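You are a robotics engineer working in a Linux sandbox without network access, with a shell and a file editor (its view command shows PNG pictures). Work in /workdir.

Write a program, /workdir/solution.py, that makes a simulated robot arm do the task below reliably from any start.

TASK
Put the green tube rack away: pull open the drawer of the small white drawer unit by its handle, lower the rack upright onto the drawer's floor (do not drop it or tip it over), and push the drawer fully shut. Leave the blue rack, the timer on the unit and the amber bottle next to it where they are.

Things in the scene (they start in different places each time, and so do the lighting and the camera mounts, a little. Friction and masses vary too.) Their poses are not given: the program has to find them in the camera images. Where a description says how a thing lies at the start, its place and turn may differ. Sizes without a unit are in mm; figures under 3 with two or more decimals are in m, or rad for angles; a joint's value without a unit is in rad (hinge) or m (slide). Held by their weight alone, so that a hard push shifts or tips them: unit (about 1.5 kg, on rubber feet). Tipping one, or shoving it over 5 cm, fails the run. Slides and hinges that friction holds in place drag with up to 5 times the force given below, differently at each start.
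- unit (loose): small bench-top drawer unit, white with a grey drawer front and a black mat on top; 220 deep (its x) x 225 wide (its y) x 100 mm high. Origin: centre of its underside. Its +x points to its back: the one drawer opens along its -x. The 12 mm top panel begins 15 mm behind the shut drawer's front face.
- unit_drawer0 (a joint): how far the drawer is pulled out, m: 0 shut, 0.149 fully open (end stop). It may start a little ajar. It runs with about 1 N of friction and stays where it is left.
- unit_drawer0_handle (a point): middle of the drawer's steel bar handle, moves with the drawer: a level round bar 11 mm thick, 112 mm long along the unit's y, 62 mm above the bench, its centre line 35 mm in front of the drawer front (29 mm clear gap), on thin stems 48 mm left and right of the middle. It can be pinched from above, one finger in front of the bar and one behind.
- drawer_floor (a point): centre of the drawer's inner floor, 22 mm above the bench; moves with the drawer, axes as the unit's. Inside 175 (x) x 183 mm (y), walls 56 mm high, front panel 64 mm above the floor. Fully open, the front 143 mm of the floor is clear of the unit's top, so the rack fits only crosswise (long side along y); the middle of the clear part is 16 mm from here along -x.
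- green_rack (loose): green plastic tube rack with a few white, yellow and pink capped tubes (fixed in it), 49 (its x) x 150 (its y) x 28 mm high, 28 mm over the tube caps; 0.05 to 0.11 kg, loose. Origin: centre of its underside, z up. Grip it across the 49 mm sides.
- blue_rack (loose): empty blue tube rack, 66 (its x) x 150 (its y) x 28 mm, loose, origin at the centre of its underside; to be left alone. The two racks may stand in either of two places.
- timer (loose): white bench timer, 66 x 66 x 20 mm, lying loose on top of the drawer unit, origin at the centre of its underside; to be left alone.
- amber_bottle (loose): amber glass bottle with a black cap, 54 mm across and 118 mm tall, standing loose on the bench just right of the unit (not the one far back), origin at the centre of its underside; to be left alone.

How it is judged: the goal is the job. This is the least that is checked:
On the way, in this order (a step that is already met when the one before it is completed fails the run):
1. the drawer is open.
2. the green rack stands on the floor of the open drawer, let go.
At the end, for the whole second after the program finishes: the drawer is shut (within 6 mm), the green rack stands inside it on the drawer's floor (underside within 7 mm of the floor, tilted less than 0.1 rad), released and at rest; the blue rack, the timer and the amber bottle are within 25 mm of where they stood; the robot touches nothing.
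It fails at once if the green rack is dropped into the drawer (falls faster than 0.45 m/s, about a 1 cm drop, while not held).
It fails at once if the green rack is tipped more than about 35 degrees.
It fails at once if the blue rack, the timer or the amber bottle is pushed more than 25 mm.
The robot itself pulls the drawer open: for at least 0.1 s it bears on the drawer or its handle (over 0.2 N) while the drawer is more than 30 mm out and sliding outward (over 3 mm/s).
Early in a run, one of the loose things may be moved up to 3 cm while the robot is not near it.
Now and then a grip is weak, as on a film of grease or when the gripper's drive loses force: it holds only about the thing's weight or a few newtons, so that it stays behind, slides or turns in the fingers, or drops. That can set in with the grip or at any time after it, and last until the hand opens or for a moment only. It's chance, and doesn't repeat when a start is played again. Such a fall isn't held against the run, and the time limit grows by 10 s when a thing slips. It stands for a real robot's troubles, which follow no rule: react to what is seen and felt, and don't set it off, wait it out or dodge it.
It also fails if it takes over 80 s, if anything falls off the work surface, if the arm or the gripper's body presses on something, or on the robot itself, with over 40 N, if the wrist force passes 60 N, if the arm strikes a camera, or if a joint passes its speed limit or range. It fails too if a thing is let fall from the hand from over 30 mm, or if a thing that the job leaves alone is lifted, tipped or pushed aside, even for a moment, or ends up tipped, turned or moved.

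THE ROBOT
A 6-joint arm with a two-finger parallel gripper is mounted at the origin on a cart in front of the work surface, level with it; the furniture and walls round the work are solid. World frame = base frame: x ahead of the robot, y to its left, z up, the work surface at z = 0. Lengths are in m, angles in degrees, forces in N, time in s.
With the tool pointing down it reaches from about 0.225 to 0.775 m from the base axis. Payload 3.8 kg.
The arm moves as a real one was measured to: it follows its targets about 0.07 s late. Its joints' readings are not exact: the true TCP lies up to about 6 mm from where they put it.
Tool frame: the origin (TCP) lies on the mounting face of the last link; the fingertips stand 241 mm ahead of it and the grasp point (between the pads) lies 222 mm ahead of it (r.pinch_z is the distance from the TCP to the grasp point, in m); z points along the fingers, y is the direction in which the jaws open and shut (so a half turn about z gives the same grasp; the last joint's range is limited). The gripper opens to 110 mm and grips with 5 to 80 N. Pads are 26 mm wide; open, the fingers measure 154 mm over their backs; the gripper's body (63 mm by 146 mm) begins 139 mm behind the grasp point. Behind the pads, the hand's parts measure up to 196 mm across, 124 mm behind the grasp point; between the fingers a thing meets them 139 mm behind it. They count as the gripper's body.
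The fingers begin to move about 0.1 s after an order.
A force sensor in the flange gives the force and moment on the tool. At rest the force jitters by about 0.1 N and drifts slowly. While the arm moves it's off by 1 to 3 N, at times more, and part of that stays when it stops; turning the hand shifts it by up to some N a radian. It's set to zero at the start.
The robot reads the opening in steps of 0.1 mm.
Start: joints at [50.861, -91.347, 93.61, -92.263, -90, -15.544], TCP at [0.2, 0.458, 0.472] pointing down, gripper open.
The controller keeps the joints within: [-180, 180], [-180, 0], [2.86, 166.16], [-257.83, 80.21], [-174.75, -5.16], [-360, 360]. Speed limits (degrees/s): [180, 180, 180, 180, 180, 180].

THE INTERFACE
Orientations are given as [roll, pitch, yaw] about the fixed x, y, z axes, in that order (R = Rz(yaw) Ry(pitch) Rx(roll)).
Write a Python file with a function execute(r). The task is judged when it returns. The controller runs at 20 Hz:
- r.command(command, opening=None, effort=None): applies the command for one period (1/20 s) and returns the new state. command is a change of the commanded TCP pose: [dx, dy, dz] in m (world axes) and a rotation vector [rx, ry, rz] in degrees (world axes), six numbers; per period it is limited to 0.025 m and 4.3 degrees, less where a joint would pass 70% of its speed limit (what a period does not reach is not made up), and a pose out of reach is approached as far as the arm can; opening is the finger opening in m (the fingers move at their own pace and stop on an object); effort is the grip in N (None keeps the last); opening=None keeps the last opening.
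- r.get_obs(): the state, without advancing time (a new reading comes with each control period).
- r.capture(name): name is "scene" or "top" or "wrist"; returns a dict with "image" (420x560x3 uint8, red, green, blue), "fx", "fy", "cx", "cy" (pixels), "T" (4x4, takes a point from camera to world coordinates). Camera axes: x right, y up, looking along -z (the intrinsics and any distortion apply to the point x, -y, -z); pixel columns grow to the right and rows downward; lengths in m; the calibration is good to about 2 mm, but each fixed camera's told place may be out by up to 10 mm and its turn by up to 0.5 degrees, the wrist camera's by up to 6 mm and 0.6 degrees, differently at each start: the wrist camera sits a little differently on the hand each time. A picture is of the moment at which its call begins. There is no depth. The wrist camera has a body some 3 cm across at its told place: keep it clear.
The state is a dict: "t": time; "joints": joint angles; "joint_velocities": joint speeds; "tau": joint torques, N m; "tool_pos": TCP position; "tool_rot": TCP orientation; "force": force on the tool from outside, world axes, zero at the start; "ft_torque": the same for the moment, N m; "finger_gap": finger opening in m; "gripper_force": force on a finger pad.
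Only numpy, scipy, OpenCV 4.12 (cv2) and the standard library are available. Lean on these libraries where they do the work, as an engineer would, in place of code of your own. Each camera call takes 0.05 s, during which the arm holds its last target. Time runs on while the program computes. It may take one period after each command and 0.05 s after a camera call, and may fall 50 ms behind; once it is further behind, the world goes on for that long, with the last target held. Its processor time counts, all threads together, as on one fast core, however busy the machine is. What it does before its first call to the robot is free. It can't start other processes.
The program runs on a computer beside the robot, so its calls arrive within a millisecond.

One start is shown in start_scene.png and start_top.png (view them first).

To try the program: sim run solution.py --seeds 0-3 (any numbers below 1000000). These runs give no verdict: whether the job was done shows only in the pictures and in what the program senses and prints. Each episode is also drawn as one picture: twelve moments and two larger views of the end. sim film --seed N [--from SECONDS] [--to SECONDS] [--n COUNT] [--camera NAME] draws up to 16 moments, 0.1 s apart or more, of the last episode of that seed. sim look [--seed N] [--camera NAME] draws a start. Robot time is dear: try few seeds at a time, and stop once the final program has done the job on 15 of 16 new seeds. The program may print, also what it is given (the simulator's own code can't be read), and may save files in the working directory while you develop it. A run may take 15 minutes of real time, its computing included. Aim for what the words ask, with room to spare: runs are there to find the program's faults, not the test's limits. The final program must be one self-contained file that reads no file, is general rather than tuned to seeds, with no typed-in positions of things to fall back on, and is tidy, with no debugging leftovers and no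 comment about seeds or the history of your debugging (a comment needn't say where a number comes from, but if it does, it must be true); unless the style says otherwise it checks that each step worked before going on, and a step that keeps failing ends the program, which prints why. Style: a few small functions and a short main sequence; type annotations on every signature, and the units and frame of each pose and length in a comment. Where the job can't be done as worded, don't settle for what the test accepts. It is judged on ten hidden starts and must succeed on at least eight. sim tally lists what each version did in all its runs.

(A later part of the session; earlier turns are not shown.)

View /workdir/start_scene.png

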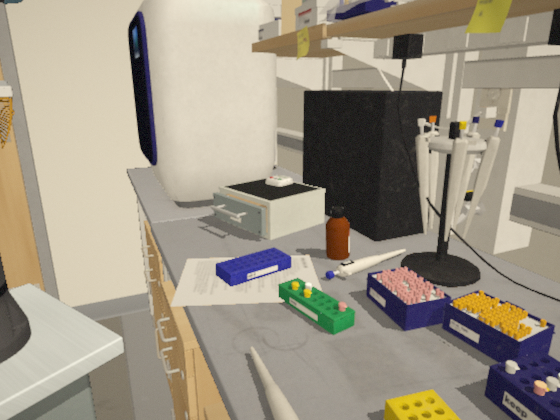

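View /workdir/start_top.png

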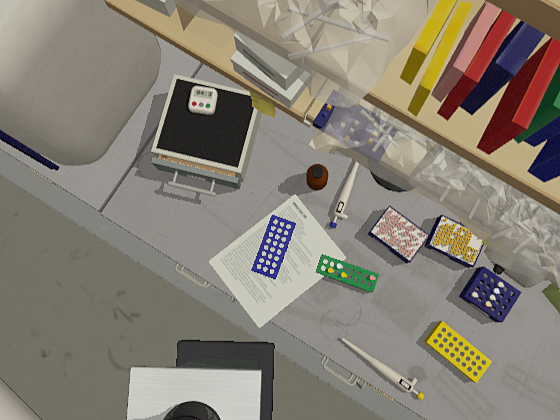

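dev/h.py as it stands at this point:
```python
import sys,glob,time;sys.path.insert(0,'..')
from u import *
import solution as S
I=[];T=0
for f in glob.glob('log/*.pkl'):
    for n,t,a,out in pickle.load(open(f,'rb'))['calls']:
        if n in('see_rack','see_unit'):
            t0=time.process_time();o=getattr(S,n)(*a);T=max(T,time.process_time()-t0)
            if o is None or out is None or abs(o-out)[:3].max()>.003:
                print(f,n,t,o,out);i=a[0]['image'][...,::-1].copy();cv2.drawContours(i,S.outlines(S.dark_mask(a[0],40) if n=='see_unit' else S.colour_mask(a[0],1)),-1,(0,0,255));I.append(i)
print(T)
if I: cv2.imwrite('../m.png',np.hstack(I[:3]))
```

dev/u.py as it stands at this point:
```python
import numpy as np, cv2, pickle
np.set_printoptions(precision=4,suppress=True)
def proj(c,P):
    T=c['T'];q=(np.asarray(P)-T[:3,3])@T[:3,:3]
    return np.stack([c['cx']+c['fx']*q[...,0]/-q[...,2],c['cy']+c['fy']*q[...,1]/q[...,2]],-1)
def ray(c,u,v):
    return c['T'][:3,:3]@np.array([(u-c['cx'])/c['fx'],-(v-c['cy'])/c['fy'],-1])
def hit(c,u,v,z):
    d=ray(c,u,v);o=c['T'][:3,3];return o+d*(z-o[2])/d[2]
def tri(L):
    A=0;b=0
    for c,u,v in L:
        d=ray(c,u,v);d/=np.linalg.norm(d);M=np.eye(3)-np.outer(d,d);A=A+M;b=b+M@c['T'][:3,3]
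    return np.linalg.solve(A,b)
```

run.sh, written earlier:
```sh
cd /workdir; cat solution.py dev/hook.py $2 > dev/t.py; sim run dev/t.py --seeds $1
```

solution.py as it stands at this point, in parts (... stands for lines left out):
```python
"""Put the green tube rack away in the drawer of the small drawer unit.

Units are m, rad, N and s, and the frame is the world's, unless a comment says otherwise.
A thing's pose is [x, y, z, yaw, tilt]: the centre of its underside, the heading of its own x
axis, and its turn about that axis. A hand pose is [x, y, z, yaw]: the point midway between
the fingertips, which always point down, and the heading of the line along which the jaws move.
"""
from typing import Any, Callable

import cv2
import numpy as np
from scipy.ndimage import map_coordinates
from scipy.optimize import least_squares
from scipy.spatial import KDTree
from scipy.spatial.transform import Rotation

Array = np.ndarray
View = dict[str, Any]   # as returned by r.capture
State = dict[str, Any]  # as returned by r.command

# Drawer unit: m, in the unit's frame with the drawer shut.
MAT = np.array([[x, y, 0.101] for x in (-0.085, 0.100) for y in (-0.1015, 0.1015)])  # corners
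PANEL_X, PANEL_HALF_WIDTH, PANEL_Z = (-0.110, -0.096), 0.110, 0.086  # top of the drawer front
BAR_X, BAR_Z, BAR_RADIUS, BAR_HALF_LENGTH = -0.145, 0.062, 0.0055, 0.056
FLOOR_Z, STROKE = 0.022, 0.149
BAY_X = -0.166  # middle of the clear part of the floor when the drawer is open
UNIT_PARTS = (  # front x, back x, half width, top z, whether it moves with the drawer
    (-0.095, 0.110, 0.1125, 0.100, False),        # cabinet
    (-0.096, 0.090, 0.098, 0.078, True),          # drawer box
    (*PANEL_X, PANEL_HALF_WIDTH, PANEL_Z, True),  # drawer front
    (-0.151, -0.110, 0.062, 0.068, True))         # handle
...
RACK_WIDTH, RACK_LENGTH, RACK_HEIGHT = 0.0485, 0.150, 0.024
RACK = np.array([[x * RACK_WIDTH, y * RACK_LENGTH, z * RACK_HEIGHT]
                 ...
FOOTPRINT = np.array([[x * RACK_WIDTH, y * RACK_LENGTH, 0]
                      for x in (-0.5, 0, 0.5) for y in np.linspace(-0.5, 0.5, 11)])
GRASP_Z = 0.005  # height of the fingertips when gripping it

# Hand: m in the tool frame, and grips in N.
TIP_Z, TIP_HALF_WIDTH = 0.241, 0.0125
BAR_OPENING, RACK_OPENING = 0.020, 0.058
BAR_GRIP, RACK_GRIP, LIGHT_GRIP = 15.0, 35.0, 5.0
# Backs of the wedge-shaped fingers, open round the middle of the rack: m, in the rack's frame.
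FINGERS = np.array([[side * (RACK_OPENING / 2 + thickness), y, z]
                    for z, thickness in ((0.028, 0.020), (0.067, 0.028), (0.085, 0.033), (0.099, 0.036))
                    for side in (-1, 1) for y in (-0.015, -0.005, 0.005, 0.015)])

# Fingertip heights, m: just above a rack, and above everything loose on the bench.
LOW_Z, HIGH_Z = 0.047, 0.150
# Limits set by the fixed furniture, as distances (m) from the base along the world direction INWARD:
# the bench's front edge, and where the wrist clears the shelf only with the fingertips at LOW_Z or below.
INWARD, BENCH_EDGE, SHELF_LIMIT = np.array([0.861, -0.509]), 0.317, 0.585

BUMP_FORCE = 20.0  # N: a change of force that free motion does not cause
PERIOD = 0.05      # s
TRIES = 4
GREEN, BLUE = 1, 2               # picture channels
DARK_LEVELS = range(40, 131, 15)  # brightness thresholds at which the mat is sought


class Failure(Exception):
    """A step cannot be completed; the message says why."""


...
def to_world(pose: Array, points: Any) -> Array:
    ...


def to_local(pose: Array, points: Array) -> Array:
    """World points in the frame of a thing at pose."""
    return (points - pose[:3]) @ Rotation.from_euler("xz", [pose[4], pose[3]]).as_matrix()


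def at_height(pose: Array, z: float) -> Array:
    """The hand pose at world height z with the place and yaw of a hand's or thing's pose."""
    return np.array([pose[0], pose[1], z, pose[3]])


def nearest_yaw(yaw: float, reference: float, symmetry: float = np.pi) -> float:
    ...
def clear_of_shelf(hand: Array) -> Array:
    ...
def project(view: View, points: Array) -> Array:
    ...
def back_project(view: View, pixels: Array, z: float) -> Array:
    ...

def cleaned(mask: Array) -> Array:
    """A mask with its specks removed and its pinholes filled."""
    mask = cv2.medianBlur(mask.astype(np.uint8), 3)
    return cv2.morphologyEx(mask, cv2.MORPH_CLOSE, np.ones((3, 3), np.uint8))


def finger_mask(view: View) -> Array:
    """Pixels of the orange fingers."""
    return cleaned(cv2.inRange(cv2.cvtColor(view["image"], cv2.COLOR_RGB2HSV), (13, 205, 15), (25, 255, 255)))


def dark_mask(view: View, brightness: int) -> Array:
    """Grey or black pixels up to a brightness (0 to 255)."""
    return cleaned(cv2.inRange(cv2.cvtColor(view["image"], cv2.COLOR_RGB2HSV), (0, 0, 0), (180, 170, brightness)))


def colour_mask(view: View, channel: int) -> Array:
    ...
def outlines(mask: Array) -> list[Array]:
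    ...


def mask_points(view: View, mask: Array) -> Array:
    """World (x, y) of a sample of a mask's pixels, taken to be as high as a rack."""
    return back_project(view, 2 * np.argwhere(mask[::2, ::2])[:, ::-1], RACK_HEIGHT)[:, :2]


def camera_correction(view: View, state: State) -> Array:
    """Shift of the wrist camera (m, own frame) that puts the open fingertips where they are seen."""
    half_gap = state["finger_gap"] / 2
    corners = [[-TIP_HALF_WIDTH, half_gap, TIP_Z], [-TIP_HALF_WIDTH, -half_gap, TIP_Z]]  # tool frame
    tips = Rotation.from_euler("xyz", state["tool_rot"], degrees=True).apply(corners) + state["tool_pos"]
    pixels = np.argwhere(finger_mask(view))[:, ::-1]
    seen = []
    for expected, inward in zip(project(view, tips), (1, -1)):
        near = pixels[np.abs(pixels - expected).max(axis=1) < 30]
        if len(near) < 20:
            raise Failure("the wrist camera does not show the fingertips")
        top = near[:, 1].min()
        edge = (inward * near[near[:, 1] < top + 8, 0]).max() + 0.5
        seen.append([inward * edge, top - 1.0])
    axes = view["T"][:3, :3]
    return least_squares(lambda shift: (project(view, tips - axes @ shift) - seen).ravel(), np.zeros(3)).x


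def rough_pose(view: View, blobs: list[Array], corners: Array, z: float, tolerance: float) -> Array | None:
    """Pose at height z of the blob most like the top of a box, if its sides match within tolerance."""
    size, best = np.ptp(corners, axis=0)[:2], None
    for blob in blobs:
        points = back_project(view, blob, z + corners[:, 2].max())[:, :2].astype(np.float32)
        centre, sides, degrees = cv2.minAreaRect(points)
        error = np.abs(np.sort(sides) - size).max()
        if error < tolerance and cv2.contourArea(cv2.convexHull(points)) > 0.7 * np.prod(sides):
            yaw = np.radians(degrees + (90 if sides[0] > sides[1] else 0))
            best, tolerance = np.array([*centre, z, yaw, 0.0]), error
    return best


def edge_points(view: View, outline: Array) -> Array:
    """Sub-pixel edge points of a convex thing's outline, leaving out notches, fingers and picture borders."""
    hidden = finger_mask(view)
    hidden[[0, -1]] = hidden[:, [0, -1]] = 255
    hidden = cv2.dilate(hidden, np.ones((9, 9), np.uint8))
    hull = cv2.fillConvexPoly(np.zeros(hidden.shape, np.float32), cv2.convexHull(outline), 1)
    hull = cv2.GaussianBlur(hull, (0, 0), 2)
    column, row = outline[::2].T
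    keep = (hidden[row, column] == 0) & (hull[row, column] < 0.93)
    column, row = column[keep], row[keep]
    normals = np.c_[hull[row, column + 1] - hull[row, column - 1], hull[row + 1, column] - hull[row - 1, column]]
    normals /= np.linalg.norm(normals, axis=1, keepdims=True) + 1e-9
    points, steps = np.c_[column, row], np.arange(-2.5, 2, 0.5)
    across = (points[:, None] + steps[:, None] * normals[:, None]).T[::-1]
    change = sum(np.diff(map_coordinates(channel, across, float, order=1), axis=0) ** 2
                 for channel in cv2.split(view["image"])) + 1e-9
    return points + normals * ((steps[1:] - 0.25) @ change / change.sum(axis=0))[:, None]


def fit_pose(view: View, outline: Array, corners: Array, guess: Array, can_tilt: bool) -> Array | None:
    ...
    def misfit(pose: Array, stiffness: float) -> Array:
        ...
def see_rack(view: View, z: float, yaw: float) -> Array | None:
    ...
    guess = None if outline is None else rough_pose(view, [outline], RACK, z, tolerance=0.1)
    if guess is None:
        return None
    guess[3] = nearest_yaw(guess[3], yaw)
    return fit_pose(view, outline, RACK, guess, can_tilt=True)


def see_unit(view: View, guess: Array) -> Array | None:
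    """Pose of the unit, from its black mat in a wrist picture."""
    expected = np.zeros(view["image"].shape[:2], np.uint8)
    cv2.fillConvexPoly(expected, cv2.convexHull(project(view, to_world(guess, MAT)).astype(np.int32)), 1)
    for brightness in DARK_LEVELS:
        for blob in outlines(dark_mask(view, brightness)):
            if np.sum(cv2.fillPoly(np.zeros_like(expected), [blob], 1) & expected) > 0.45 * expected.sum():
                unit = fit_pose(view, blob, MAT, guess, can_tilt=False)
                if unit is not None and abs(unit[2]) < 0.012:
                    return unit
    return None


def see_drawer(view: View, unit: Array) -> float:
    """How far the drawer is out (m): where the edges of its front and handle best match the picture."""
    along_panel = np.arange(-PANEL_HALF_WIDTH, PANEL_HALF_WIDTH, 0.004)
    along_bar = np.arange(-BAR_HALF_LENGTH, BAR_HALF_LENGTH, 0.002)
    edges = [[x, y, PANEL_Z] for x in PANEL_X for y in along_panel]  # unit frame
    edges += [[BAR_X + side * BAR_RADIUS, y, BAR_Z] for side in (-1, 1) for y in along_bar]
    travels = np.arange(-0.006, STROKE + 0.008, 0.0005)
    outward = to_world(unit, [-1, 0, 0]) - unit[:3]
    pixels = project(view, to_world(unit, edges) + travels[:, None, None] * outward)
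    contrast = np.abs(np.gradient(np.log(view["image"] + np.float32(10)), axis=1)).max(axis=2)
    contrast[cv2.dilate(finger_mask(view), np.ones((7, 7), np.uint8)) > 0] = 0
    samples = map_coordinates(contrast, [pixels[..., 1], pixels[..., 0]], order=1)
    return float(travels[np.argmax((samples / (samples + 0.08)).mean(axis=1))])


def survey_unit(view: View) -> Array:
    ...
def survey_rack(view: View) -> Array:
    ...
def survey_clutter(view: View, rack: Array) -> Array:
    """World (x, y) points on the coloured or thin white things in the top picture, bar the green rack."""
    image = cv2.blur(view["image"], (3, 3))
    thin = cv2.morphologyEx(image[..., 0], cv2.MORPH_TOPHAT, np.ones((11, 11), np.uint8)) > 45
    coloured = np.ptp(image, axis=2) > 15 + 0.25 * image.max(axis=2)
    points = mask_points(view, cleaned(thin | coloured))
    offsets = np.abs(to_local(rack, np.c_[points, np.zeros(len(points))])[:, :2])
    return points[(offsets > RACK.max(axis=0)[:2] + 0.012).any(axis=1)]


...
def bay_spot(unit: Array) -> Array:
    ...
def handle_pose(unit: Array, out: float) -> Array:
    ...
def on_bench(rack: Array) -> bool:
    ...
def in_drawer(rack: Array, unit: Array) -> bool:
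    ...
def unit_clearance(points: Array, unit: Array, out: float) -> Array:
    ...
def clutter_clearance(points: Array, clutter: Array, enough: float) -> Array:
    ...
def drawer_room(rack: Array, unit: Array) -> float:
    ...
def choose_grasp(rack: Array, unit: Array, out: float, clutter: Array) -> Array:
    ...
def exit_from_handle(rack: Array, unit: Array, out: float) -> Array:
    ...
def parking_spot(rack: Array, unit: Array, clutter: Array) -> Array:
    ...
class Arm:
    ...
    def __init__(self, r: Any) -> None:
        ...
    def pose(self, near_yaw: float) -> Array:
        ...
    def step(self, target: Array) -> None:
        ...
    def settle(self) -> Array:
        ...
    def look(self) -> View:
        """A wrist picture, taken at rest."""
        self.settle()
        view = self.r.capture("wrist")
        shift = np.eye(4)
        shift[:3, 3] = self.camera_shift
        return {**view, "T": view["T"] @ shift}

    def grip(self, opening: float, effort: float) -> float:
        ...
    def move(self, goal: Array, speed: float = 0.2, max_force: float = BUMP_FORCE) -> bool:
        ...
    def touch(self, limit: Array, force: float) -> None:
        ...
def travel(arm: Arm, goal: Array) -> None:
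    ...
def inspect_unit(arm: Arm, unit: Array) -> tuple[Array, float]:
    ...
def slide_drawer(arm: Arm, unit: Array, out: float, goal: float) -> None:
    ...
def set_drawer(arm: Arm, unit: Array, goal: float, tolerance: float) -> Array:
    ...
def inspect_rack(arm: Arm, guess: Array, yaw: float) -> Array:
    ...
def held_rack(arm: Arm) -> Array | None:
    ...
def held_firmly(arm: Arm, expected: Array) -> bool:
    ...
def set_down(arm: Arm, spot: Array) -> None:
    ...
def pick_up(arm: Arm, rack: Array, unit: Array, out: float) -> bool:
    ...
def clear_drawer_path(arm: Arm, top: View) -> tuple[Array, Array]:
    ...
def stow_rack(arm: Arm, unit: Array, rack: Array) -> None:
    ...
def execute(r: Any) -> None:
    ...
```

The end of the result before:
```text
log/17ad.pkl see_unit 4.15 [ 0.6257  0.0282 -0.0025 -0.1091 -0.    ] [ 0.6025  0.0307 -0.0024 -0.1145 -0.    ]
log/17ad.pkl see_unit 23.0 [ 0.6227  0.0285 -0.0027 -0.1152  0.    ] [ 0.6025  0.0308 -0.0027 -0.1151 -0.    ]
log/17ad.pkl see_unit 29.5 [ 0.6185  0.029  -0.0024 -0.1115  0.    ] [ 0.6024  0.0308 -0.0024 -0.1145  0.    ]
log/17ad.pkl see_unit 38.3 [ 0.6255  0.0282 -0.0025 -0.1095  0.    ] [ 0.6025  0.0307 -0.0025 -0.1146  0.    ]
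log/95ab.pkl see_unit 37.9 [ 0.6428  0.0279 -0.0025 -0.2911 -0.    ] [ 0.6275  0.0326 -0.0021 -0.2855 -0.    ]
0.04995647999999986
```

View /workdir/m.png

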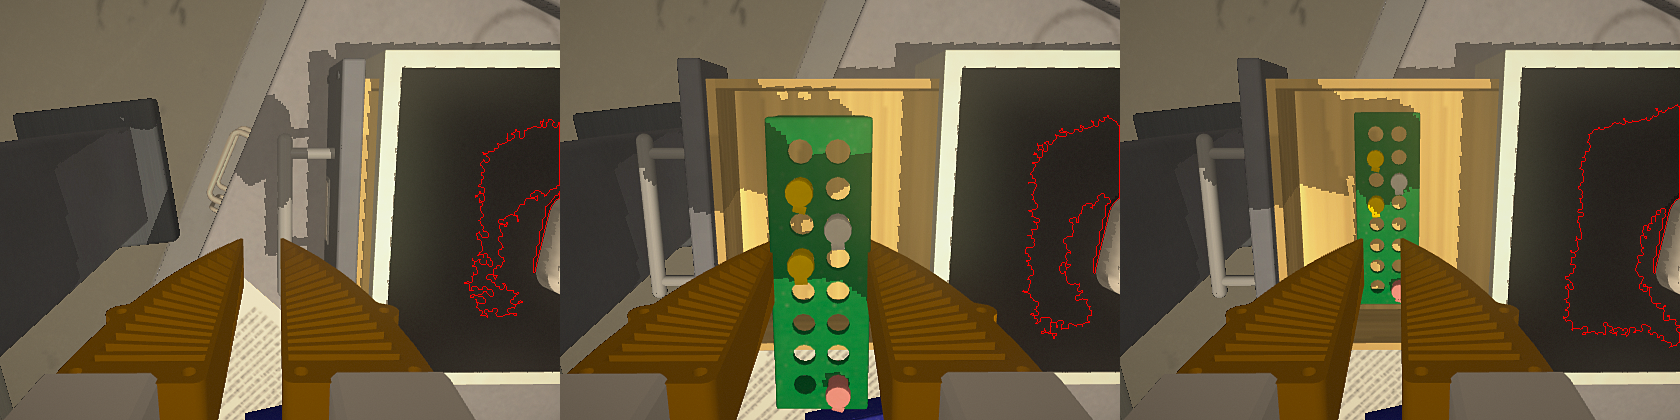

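```bash
cd /workdir; python3 - <<'E'
s=open('solution.py').read()
def rep(a,b):
    global s
    assert s.count(a)==1,(a,s.count(a));s=s.replace(a,b)
rep('def see_unit','''def shows_rim(view: View, unit: Array) -> bool:
    """Whether the picture turns from black mat to white rim just where this pose of the unit says."""
    front, left, z = MAT[1]  # the corner that the fingers never hide; unit frame
    edge = np.r_[np.linspace([front, 0, z], [front, left - 0.01, z], 20),
                 np.linspace([front + 0.01, left, z], [front + 0.05, left, z], 10)]
    grey = view["image"].mean(axis=2)
    rim, mat = (map_coordinates(grey, project(view, to_world(unit, edge + [-d, d, 0])).T[::-1], order=1)
                for d in (0.003, -0.003))
    return np.sum(rim > 1.3 * mat) >= max(15, 0.85 * np.count_nonzero(rim))


def see_unit''')
rep("abs(unit[2]) < 0.012:","abs(unit[2]) < 0.015 and shows_rim(view, unit):")
rep("range(40, 131, 15)","range(55, 161, 15)")
rep("np.uint8)) > 45","np.uint8)) > 27")
open('solution.py','w').write(s)
E
cd dev; python3 h.py; python3 g.py | cut -c1-110
```

View /workdir/m.png

```text
0.04990965999999997
101 room 0.008 [ 0.4294 -0.1722  0.     -1.7646  0.    ] clear 0.036 t 0.19 shift -0.020 0.012 0.0
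106 room -0.009 [ 0.3893 -0.1412  0.      0.1025  0.    ] clear 0.037 t 0.20 shift -0.005 0.048 0.0
107 room -0.055 [ 0.304  -0.4638  0.      0.0798  0.    ] clear 0.038 t 0.17 shift -0.030 0.012 0.0
109 room -0.059 [ 0.358  -0.1957  0.     -0.954   0.    ] clear 0.056 t 0.18 shift 0.000 0.029 0.0
126 room -0.043 [ 0.4266 -0.2081  0.     -0.7902  0.    ] clear 0.040 t 0.19 shift 0.000 0.024 -0.014
127 room -0.043 [ 0.4257 -0.1672  0.      0.2306  0.    ] clear 0.062 t 0.18 shift 0.000 0.008 0.0
131 room -0.018 [ 0.4475 -0.1782  0.     -0.8124  0.    ] clear 0.046 t 0.18 shift 0.000 0.057 0.0
137 room -0.009 [ 0.4158 -0.1507  0.     -0.5565  0.    ] clear 0.048 t 0.19 shift 0.000 0.061 0.0
138 room -0.006 [ 0.4126 -0.1389  0.      0.5539  0.    ] clear 0.039 t 0.19 shift 0.000 0.040 0.0
145 room -0.034 [ 0.4621 -0.1234  0.      0.3713  0.    ] clear 0.055 t 0.18 shift 0.010 0.009 0.0
153 room -0.091 [ 0.2711 -0.4426  0.      0.1507  0.    ] clear 0.036 t 0.18 shift -0.050 0.009 -0.022
168 room -0.017 [ 0.4513 -0.1725  0.     -1.0194  0.    ] clear 0.039 t 0.21 shift 0.000 0.074 0.0
189 room 0.012 [ 0.4193 -0.2107  0.      0.9118  0.    ] clear 0.036 t 0.19 shift 0.000 0.069 0.0
190 room 0.007 [ 0.3966 -0.1797  0.      1.0034  0.    ] clear 0.039 t 0.22 shift 0.010 0.009 0.0
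209 room -0.034 [ 0.383  -0.1599  0.     -0.2313  0.    ] clear 0.049 t 0.19 shift -0.005 0.012 0.0
212 room -0.002 [ 0.4408 -0.2257  0.     -0.6374  0.    ] clear 0.035 t 0.20 shift 0.000 0.099 0.0
215 room 0.009 [ 0.4434 -0.1695  0.      0.1113  0.    ] clear 0.040 t 0.23 shift 0.000 0.106 0.0
217 room -0.006 [ 0.4558 -0.1637  0.      0.3963  0.    ] clear 0.037 t 0.20 shift 0.000 0.011 0.0
33
log/46b0.pkl [0.     0.     0.0002 0.0002 0.0012]
log/17ad.pkl [0.0001 0.0006 0.0003 0.0009 0.0376]
log/6797.pkl [0.0005 0.001  0.0027 0.0002 0.0007]
log/56d7.pkl [0.     0.     0.0001 0.0004 0.0016]
log/95ab.pkl [0.     0.     0.0001 0.0004 0.0019]
[0.01 0.01]
```

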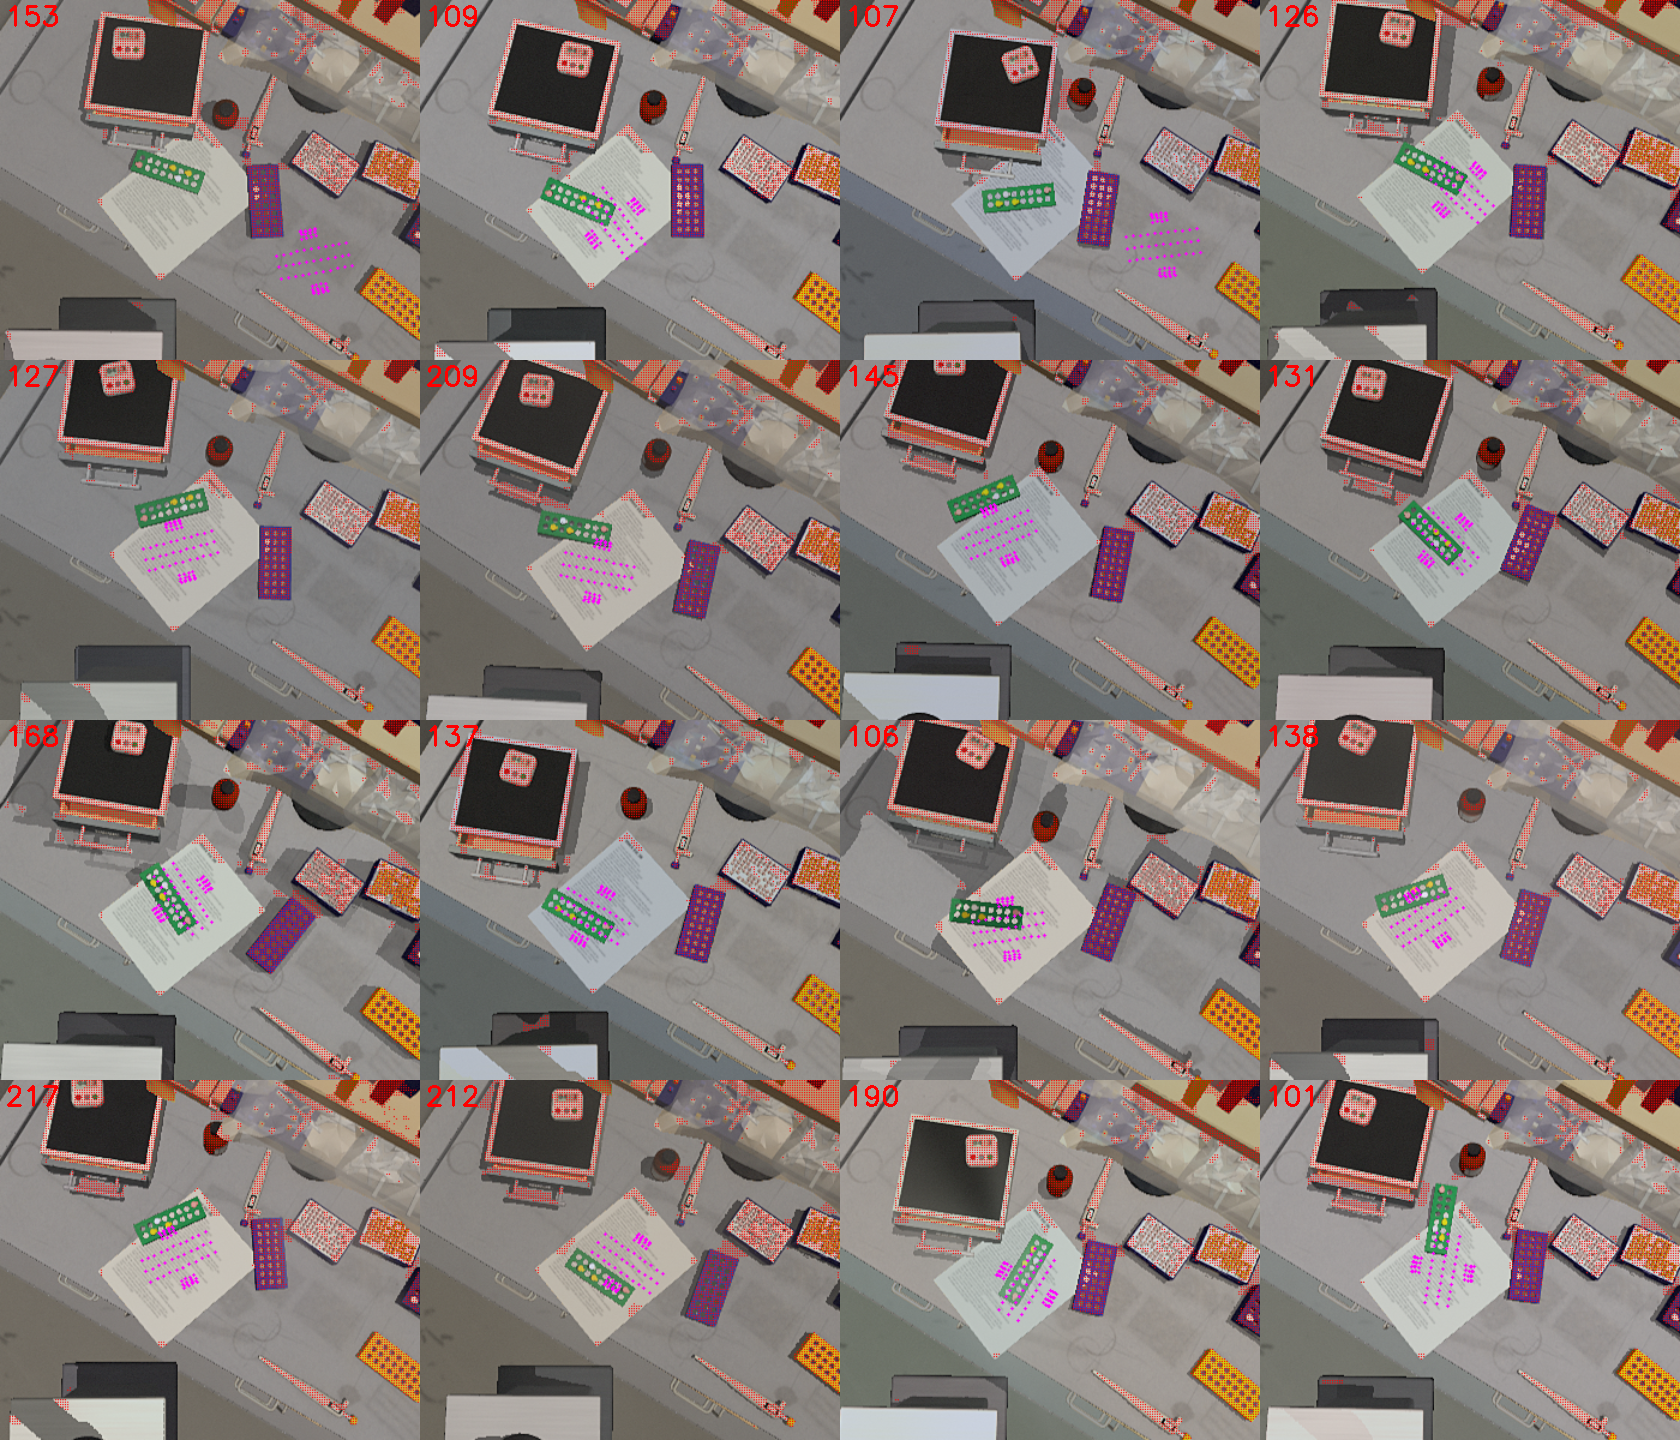

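```bash
cd /workdir; for s in 153 190 3; do bash dev/run.sh $s; done
```

```text
seed 153: stopped at 19.89 s: the program stopped with an error, or used up its computing time (19.89 s, 0.14 s of it while the program computed)
  peaks (forces smoothed over 0.04 s; joint_speed as a share of its limit): {'wrist_N': 23.77, 'joint_speed': 0.3}
  printed:
    Traceback (most recent call last):
      File "/workdir/dev/t.py", line 659, in execute
        try: _ex(_rr)
             ~~~^^^^^
      File "/workdir/dev/t.py", line 624, in execute
        unit, rack = clear_drawer_path(arm, r.capture("top"))
                     ~~~~~~~~~~~~~~~~~^^^^^^^^^^^^^^^^^^^^^^^
      File "/workdir/dev/t.py", line 600, in clear_drawer_path
        set_down(arm, spot)
        ~~~~~~~~^^^^^^^^^^^
      File "/workdir/dev/t.py", line 550, in set_down
        arm.grip(RELEASE_OPENING, RACK_GRIP)
                 ^^^^^^^^^^^^^^^
    NameError: name 'RELEASE_OPENING' is not defined. Did you mean: 'RACK_OPENING'?
    0.1 camera_correction [-0.0033 -0.0009 -0.014 ]
    0.1 survey_unit [ 0.673  -0.1141  0.     -0.1338  0.    ]
    0.1 survey_rack [ 0.4766 -0.1566  0.      2.8052  0.    ]
    0.1 drawer_room -0.09107117362009268 tip [0.2001 0.4582 0.2314] dF 0.0 gf 0.0
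    4.5 see_unit [ 0.6617 -0.1248 -0.0135 -0.1371 -0.    ]
    5.0 see_unit [ 0.6617 -0.1247 -0.0135 -0.1368 -0.    ]
    5.0 see_drawer 0.007000000000000011
    6.2 see_rack [ 0.4832 -0.1825 -0.0149 -0.3382 -0.032 ]
    6.2 drawer_room -0.08989102932191811 tip [ 0.4766 -0.1566  0.15  ] dF 0.0 gf 0.0
    6.4 parking_spot [ 0.3482 -0.2425 -0.0135 -1.6471] tip [ 0.4766 -0.1566  0.15  ] dF 0.0 gf 0.0
    6.6 choose_grasp [ 0.4683 -0.2248 -0.0085 -0.3382] tip [ 0.4766 -0.1566  0.15  ] dF 0.0 gf 0.0
    8.2 see_rack [ 0.4844 -0.1807 -0.0136 -0.3372 -0.0173]
    8.2 choose_grasp [ 0.4695 -0.2231 -0.0078 -0.3372] tip [ 0.4684 -0.2248  0.047 ] dF 0.0 gf 0.0
    9.8 move False tip [ 0.4696 -0.2232 -0.0045] dF 29.2 gf 14.1
    10.0 move False tip [ 0.4696 -0.2231 -0.003 ] dF 26.6 gf 1.1
    10.3 grip 0.045804000000000004 tip [ 0.4696 -0.2231 -0.0032] dF 2.2 gf 35.7
    10.3 exit_from_handle [-0.0334  0.0046  0.      0.    ] tip [ 0.4696 -0.2231 -0.0032] dF 0.0 gf 35.7
    10.7 move True tip [ 0.4696 -0.2232  0.0101] dF 7.1 gf 35.0
    11.8 see_rack [ 0.4492 -0.1763 -0.0008 -0.354   0.0051]
    11.8 held_firmly True tip [ 0.4362 -0.2186  0.0109] dF 1.1 gf 35.0
    12.9 see_rack [ 0.4493 -0.1762  0.0354 -0.3535  0.0005]
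    12.9 held_firmly True tip [ 0.4362 -0.2186  0.047 ] dF 1.0 gf 34.9
    15.7 see_rack [ 0.3925 -0.2442  0.1384 -1.6635 -0.0012]
    19.9 touch None tip [ 0.3039 -0.2408 -0.0032] dF 12.6 gf 36.9
    /workdir/dev/log/c6db.pkl
seed 153 drawn, picture: /workdir/pics/film_8_153.png
1 run
seed 190: ran (18.1 s, 0.15 s of it while the program computed)
  peaks (forces smoothed over 0.04 s; joint_speed as a share of its limit): {'wrist_N': 1.37, 'joint_speed': 0.3}
  printed:
    0.1 camera_correction [-0.0007  0.0024 -0.0187]
    0.1 survey_unit [ 0.6303 -0.0591  0.     -0.1247  0.    ]
    0.1 survey_rack [ 0.4451 -0.2067  0.      1.057   0.    ]
    0.1 drawer_room 0.008496920378583989 tip [0.2001 0.4582 0.2314] dF 0.0 gf 0.0
    4.1 see_unit [ 0.6062 -0.0682  0.     -0.1345  0.    ]
    4.8 see_unit None
    8.5 survey_unit [ 0.6301 -0.0587  0.     -0.126   0.    ]
    12.4 see_unit [ 0.6062 -0.0682  0.     -0.1348  0.    ]
    13.1 see_unit None
    16.8 survey_unit [ 0.6303 -0.0591  0.     -0.1247  0.    ]
    Stopped: the wrist camera cannot make out the drawer unit.
    /workdir/dev/log/4932.pkl
seed 190 drawn, picture: /workdir/pics/film_9_190.png
1 run
seed 3: stopped at 17.26 s: the program stopped with an error, or used up its computing time (17.26 s, 0.16 s of it while the program computed)
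  peaks (forces smoothed over 0.04 s; joint_speed as a share of its limit): {'wrist_N': 9.08, 'joint_speed': 0.25}
  printed:
    Traceback (most recent call last):
      File "/workdir/dev/t.py", line 659, in execute
        try: _ex(_rr)
             ~~~^^^^^
      File "/workdir/dev/t.py", line 624, in execute
        unit, rack = clear_drawer_path(arm, r.capture("top"))
                     ~~~~~~~~~~~~~~~~~^^^^^^^^^^^^^^^^^^^^^^^
      File "/workdir/dev/t.py", line 600, in clear_drawer_path
        set_down(arm, spot)
        ~~~~~~~~^^^^^^^^^^^
      File "/workdir/dev/t.py", line 550, in set_down
        arm.grip(RELEASE_OPENING, RACK_GRIP)
                 ^^^^^^^^^^^^^^^
    NameError: name 'RELEASE_OPENING' is not defined. Did you mean: 'RACK_OPENING'?
    0.1 camera_correction [ 0.0006 -0.0003 -0.0028]
    0.1 survey_unit [ 0.7192 -0.0365  0.     -0.1791  0.    ]
    0.1 survey_rack [ 0.4604 -0.1523  0.      1.72    0.    ]
    0.1 drawer_room -0.004304428776800456 tip [0.2001 0.4582 0.2314] dF 0.0 gf 0.0
    4.2 see_unit [ 0.7136 -0.031  -0.0026 -0.1896 -0.    ]
    4.2 see_drawer 0.029000000000000033
    6.8 see_rack [ 0.4741 -0.1516 -0.0031 -1.4319 -0.0429]
    6.8 drawer_room 0.0009018391807109061 tip [ 0.4604 -0.1523  0.15  ] dF 0.0 gf 0.0
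    6.9 parking_spot [ 0.4291 -0.1816 -0.0026 -1.4319] tip [ 0.4604 -0.1523  0.15  ] dF 0.0 gf 0.0
    7.2 choose_grasp [ 0.4744 -0.1516  0.0019 -1.4319] tip [ 0.4604 -0.1523  0.15  ] dF 0.0 gf 0.0
    8.5 see_rack [ 0.4749 -0.1519 -0.0023 -1.4316 -0.0421]
    8.5 choose_grasp [ 0.4751 -0.1519  0.0027 -1.4316] tip [ 0.4744 -0.1516  0.047 ] dF 0.0 gf 0.0
    10.3 grip 0.045540000000000004 tip [ 0.4751 -0.1519  0.0027] dF 0.7 gf 35.0
    10.3 exit_from_handle [0. 0. 0. 0.] tip [ 0.4751 -0.1519  0.0027] dF 0.0 gf 35.0
    11.0 see_rack [ 0.4751 -0.152   0.0101 -1.4313 -0.0328]
    11.0 held_firmly True tip [ 0.4751 -0.1518  0.0147] dF 0.8 gf 35.0
    12.0 see_rack [ 0.4751 -0.152   0.0423 -1.4314 -0.0326]
    12.0 held_firmly True tip [ 0.4751 -0.1518  0.047 ] dF 0.6 gf 35.0
    13.5 see_rack [ 0.4292 -0.1817  0.1454 -1.4323 -0.0335]
    17.3 touch None tip [ 0.4292 -0.1815  0.0026] dF 9.6 gf 35.0
    /workdir/dev/log/b755.pkl
seed 3 drawn, picture: /workdir/pics/film_10_3.png
1 run
```

```bash
cd /workdir; sed -i 's/RELEASE_OPENING/RACK_OPENING/' solution.py; python3 -m pyflakes solution.py; cd dev; cat > i.py <<'E'
import sys,glob,time;sys.path.insert(0,'..')
from u import *
import solution as S
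I=[]
for f in ('c6db','4932','95ab'):
    C=pickle.load(open(f'log/{f}.pkl','rb'))['calls'];v=C[0][2][0]
    i=v['image'][...,::-1].copy();j=i.copy();j[S.finger_mask(v)>0,0]=200
    I.append(np.hstack([j]+[cv2.resize(i[220:290,a:a+70],None,fx=6,fy=6,interpolation=0) for a in(130,350)]))
cv2.imwrite('../m.png',np.vstack(I))
E
python3 i.py
```

View /workdir/m.png

```text
solution.py:8:1: 'typing.Callable' imported but unused
```

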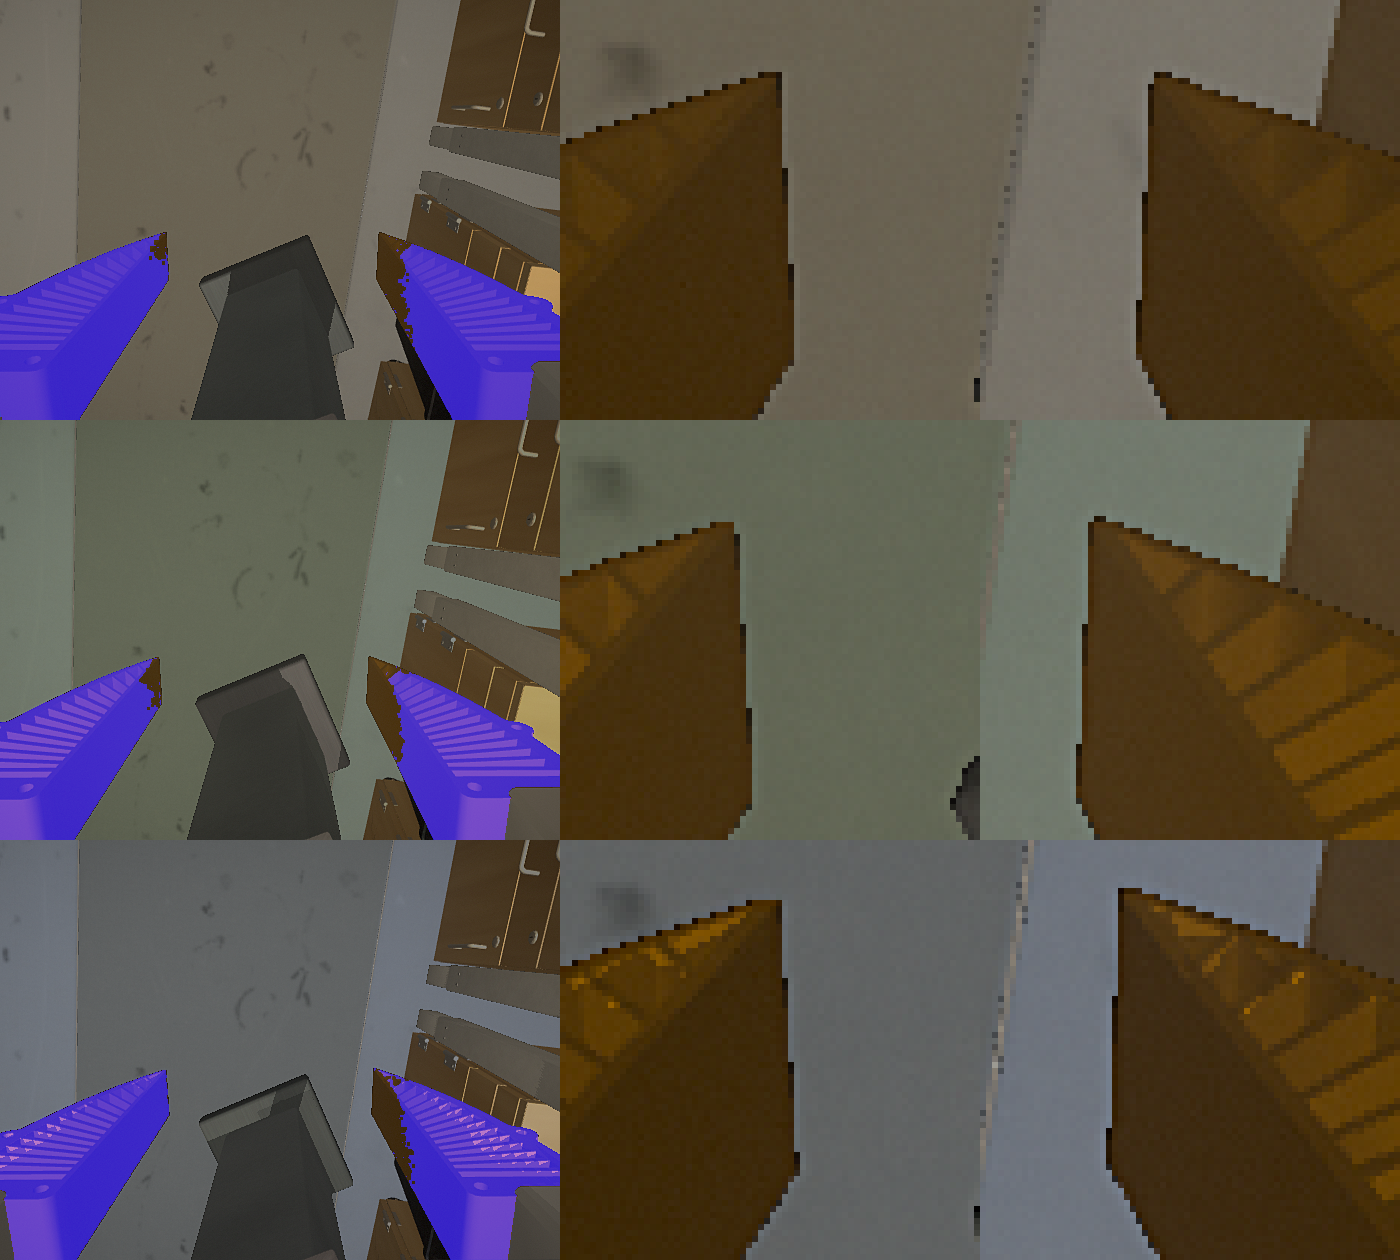

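```bash
cd /workdir; python3 - <<'E'
s=open('solution.py').read()
def rep(a,b):
    global s
    assert s.count(a)==1,(a,s.count(a));s=s.replace(a,b)
def between(a,b,new):
    global s
    i=s.index(a);j=s.index(b,i) if b else len(s);s=s[:i]+new+s[j:]
rep("Any, Callable","Any")
rep("# as returned by r.capture",'# as returned by r.capture; Arm.look adds a mask of the "fingers"')
between("def finger_mask","def dark_mask",'''def finger_mask(view: View, state: State) -> Array:
    """Pixels of a wrist picture that the fingers cover."""
    mask = np.zeros(view["image"].shape[:2], np.uint8)
    for side in (-1, 1):
        wedge = [[x, side * (state["finger_gap"] / 2 + y), TIP_Z - height]  # tool frame
                 for height, thickness in FINGER_PROFILE for y in (0, thickness) for x in (-0.014, 0.014)]
        cv2.fillConvexPoly(mask, cv2.convexHull(project(view, from_tool(state, wedge)).astype(np.int32)), 1)
    return mask


''')
rep('''def at_height''','''def from_tool(state: State, points: Any) -> Array:
    """World positions of points given in the tool frame."""
    return Rotation.from_euler("xyz", state["tool_rot"], degrees=True).apply(points) + state["tool_pos"]


def at_height''')
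between("# Backs of the wedge","# Fingertip heights",'''# The fingers are wedges: (distance from the tip, thickness), m.
FINGER_PROFILE = ((0.0, 0.003), (0.023, 0.017), (0.062, 0.028), (0.080, 0.033), (0.094, 0.036), (0.143, 0.043))
# Their backs when open round the middle of the rack: m, in the rack's frame.
FINGERS = np.array([[side * (RACK_OPENING / 2 + thickness), y, GRASP_Z + height]
                    for height, thickness in FINGER_PROFILE[1:-1]
                    for side in (-1, 1) for y in (-0.015, -0.005, 0.005, 0.015)])

''')
between("def camera_correction","def rough_pose",'''def find_fingertip(view: View, expected: Array, outward: int) -> Array:
    """Pixel, near the expected one, of the corner of the finger that runs out to the left (-1) or right (1)."""
    zoom, half, reach = 4, 12, 40  # enlargement; half sizes of the template and of the window, pixels
    row, column = np.mgrid[-half * zoom:half * zoom, -half * zoom:half * zoom] + 0.5
    wedge = (outward * column > -0.04 * row) & (row > np.maximum(0, 0.35 * (outward * column - 2 * zoom)))
    left, top = expected.astype(int) - reach
    window = view["image"][top:top + 2 * reach, left:left + 2 * reach, BLUE]  # orange is dark in blue
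    window = cv2.resize(window.astype(np.float32), None, fx=zoom, fy=zoom)
    _, score, _, corner = cv2.minMaxLoc(cv2.matchTemplate(window, np.float32(~wedge), cv2.TM_CCOEFF_NORMED))
    if score < 0.7:
        raise Failure("the wrist camera does not show the fingertips")
    return np.array(corner) / zoom + [left, top] + half - 0.5


def camera_correction(view: View, state: State) -> Array:
    """Shift of the wrist camera (m, own frame) that puts the open fingertips where they are seen."""
    tips = from_tool(state, [[-TIP_HALF_WIDTH, side * state["finger_gap"] / 2, TIP_Z] for side in (1, -1)])
    seen = [find_fingertip(view, pixel, outward) for pixel, outward in zip(project(view, tips), (-1, 1))]
    axes = view["T"][:3, :3]
    return least_squares(lambda shift: (project(view, tips - axes @ shift) - seen).ravel(), np.zeros(3)).x


''')
rep("hidden = finger_mask(view)\n    hidden[[0, -1]] = hidden[:, [0, -1]] = 255",'hidden = view["fingers"].copy()\n    hidden[[0, -1]] = hidden[:, [0, -1]] = 1')
rep("cv2.dilate(finger_mask(view),",'cv2.dilate(view["fingers"],')
rep("        for blob in outlines(dark_mask(view, brightness)):",'        for blob in outlines(dark_mask(view, brightness) * (1 - view["fingers"])):')
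rep('''        return {**view, "T": view["T"] @ shift}''','''        view["T"] = view["T"] @ shift
        view["fingers"] = finger_mask(view, self.state)
        return view''')
rep("abs(unit[2]) < 0.015","abs(unit[2]) < 0.02")
open('solution.py','w').write(s)
E
python3 -m pyflakes solution.py; cd dev; for s in $(seq 100 139); do sim look --seed $s --camera wrist | sed "s/picture:/$s/"; done > wl.txt
cat > j.py <<'E'
import sys,glob,time;sys.path.insert(0,'..')
from u import *
import solution as S
I=[];mm=cv2.minMaxLoc;sc=[]
def f(a): r=mm(a);sc.append(r[1]);return r
cv2.minMaxLoc=f
for f in glob.glob('log/*.pkl'):
    L=pickle.load(open(f,'rb'));C=L['calls'];new=S.camera_correction(*C[0][2]);old=C[0][3];H=np.eye(4);H[:3,3]=new-old
    print(f,old,new,C[0][2][0]['fx']);R={'see_rack':[],'see_unit':[],'see_drawer':[]}
    for n,t,a,out in C:
        if n in R:
            v=dict(a[0]);v['T']=v['T']@H;st=[s for s in L['states'] if s['t']<t][-1];v['fingers']=S.finger_mask(v,st)
            if n=='see_drawer': R[n].append(round(S.see_drawer(v,un)*1e3,1));continue
            o=getattr(S,n)(v,*a[1:]);R[n].append(None if o is None else (round(float(o[2])*1e3,1),round(float(o[4]),3))[:1+(n=='see_rack')])
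            if n=='see_unit':un=o
            if f[4:8] in('c6db','4932'):
                i=v['image'][...,::-1].copy();cv2.drawContours(i,S.outlines(v['fingers']),-1,(255,255,0));cv2.drawContours(i,S.outlines(S.colour_mask(v,1)),-1,(0,0,255));I.append(i)
    print('  ',R)
cv2.imwrite('../m.png',np.vstack([np.hstack(I[k:k+3]) for k in (0,3,len(I)-3)]))
v,st=C[0][2];A=[]
for l in open('wl.txt'):
    v['image']=cv2.imread(l.split()[1])[...,::-1].copy();A.append(S.camera_correction(v,st))
A=np.array(A);print(A.mean(0),A.std(0),A.min(0),A.max(0),min(sc))
E
python3 j.py
```

View /workdir/m.png

```text
log/4932.pkl [-0.0007  0.0024 -0.0187] [0.0037 0.0012 0.0018] 439.2726042861376
   {'see_rack': [], 'see_unit': [(-2.9,), (-2.8,), (-2.9,), (-2.8,)], 'see_drawer': []}
log/c6db.pkl [-0.0033 -0.0009 -0.014 ] [-0.0009 -0.0014 -0.0012] 439.2726042861376
   {'see_rack': [(-2.2, -0.034), (-1.1, -0.017), (12.0, -0.004), (48.1, -0.004), (151.1, -0.005)], 'see_unit': [(-0.9,), (-0.9,)], 'see_drawer': [7.0]}
log/46b0.pkl [-0.0008  0.0031  0.0016] [-0.0008  0.0033  0.0021] 439.2726042861376
   {'see_rack': [(-3.5, -0.063), (-2.6, -0.04), (10.3, -0.027), (43.3, -0.025), (146.7, -0.023), (21.2, -0.025)], 'see_unit': [(-0.8,), (-1.1,), (-0.9,), (-0.6,), (-0.8,), (-0.8,)], 'see_drawer': [15.5, 147.0, 146.5, 0.0]}
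log/17ad.pkl [ 0.0044  0.0021 -0.0006] [ 0.0047  0.002  -0.0001] 439.2726042861376
   {'see_rack': [(-2.6, -0.028), (-1.9, -0.009), (10.6, -0.011), (43.4, -0.01), (146.4, -0.011), (20.6, -0.022)], 'see_unit': [(-1.8,), (-1.9,), (-1.8,), (-2.1,), (-1.8,), (-1.9,)], 'see_drawer': [8.0, 148.5, 148.5, -0.5]}
log/b755.pkl [ 0.0006 -0.0003 -0.0028] [ 0.0007 -0.0002 -0.0025] 439.2726042861376
   {'see_rack': [(-2.9, -0.043), (-2.0, -0.042), (10.3, -0.033), (42.6, -0.032), (145.6, -0.033)], 'see_unit': [(-2.3,)], 'see_drawer': [29.0]}
log/6797.pkl [-0.0006  0.003   0.0005] [-0.0007  0.003  -0.0009] 439.2726042861376
   {'see_rack': [(-1.9, -0.003), (-2.1, -0.013), (13.5, -0.011), (145.2, -0.013), (19.3, -0.034)], 'see_unit': [(-2.7,), (-2.8,), (-2.7,), (-2.7,), (-2.8,)], 'see_drawer': [3.5, 148.5, 148.0, 0.0]}
log/56d7.pkl [ 0.0006 -0.0003 -0.0028] [ 0.0007 -0.0002 -0.0025] 439.2726042861376
   {'see_rack': [(-3.1, -0.043), (-2.1, -0.04), (-2.6, -0.057), (-2.1, -0.043), (-3.0, -0.046), (-2.2, -0.042), (10.2, -0.033), (42.6, -0.033), (145.5, -0.035), (19.2, -0.032)], 'see_unit': [(-2.3,), (-2.1,), (-2.5,), (-2.4,), (-2.3,)], 'see_drawer': [29.0, 148.0, 150.0, -0.5]}
log/95ab.pkl [ 0.0003 -0.0029  0.0038] [ 0.0006 -0.0029  0.0044] 439.2726042861376
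   {'see_rack': [(-2.8, -0.027), (-2.0, -0.029), (10.5, -0.022), (43.1, -0.023), (146.2, -0.024), (20.0, -0.039)], 'see_unit': [(-1.3,), (-1.5,), (-1.6,), (-1.4,), (-1.5,)], 'see_drawer': [28.0, 148.5, 148.0, -0.5]}
[ 0.0005 -0.0012  0.0007] [0.0028 0.0031 0.0024] [-0.0055 -0.0068 -0.0031] [0.0085 0.0061 0.0058] 0.966305136680603
```

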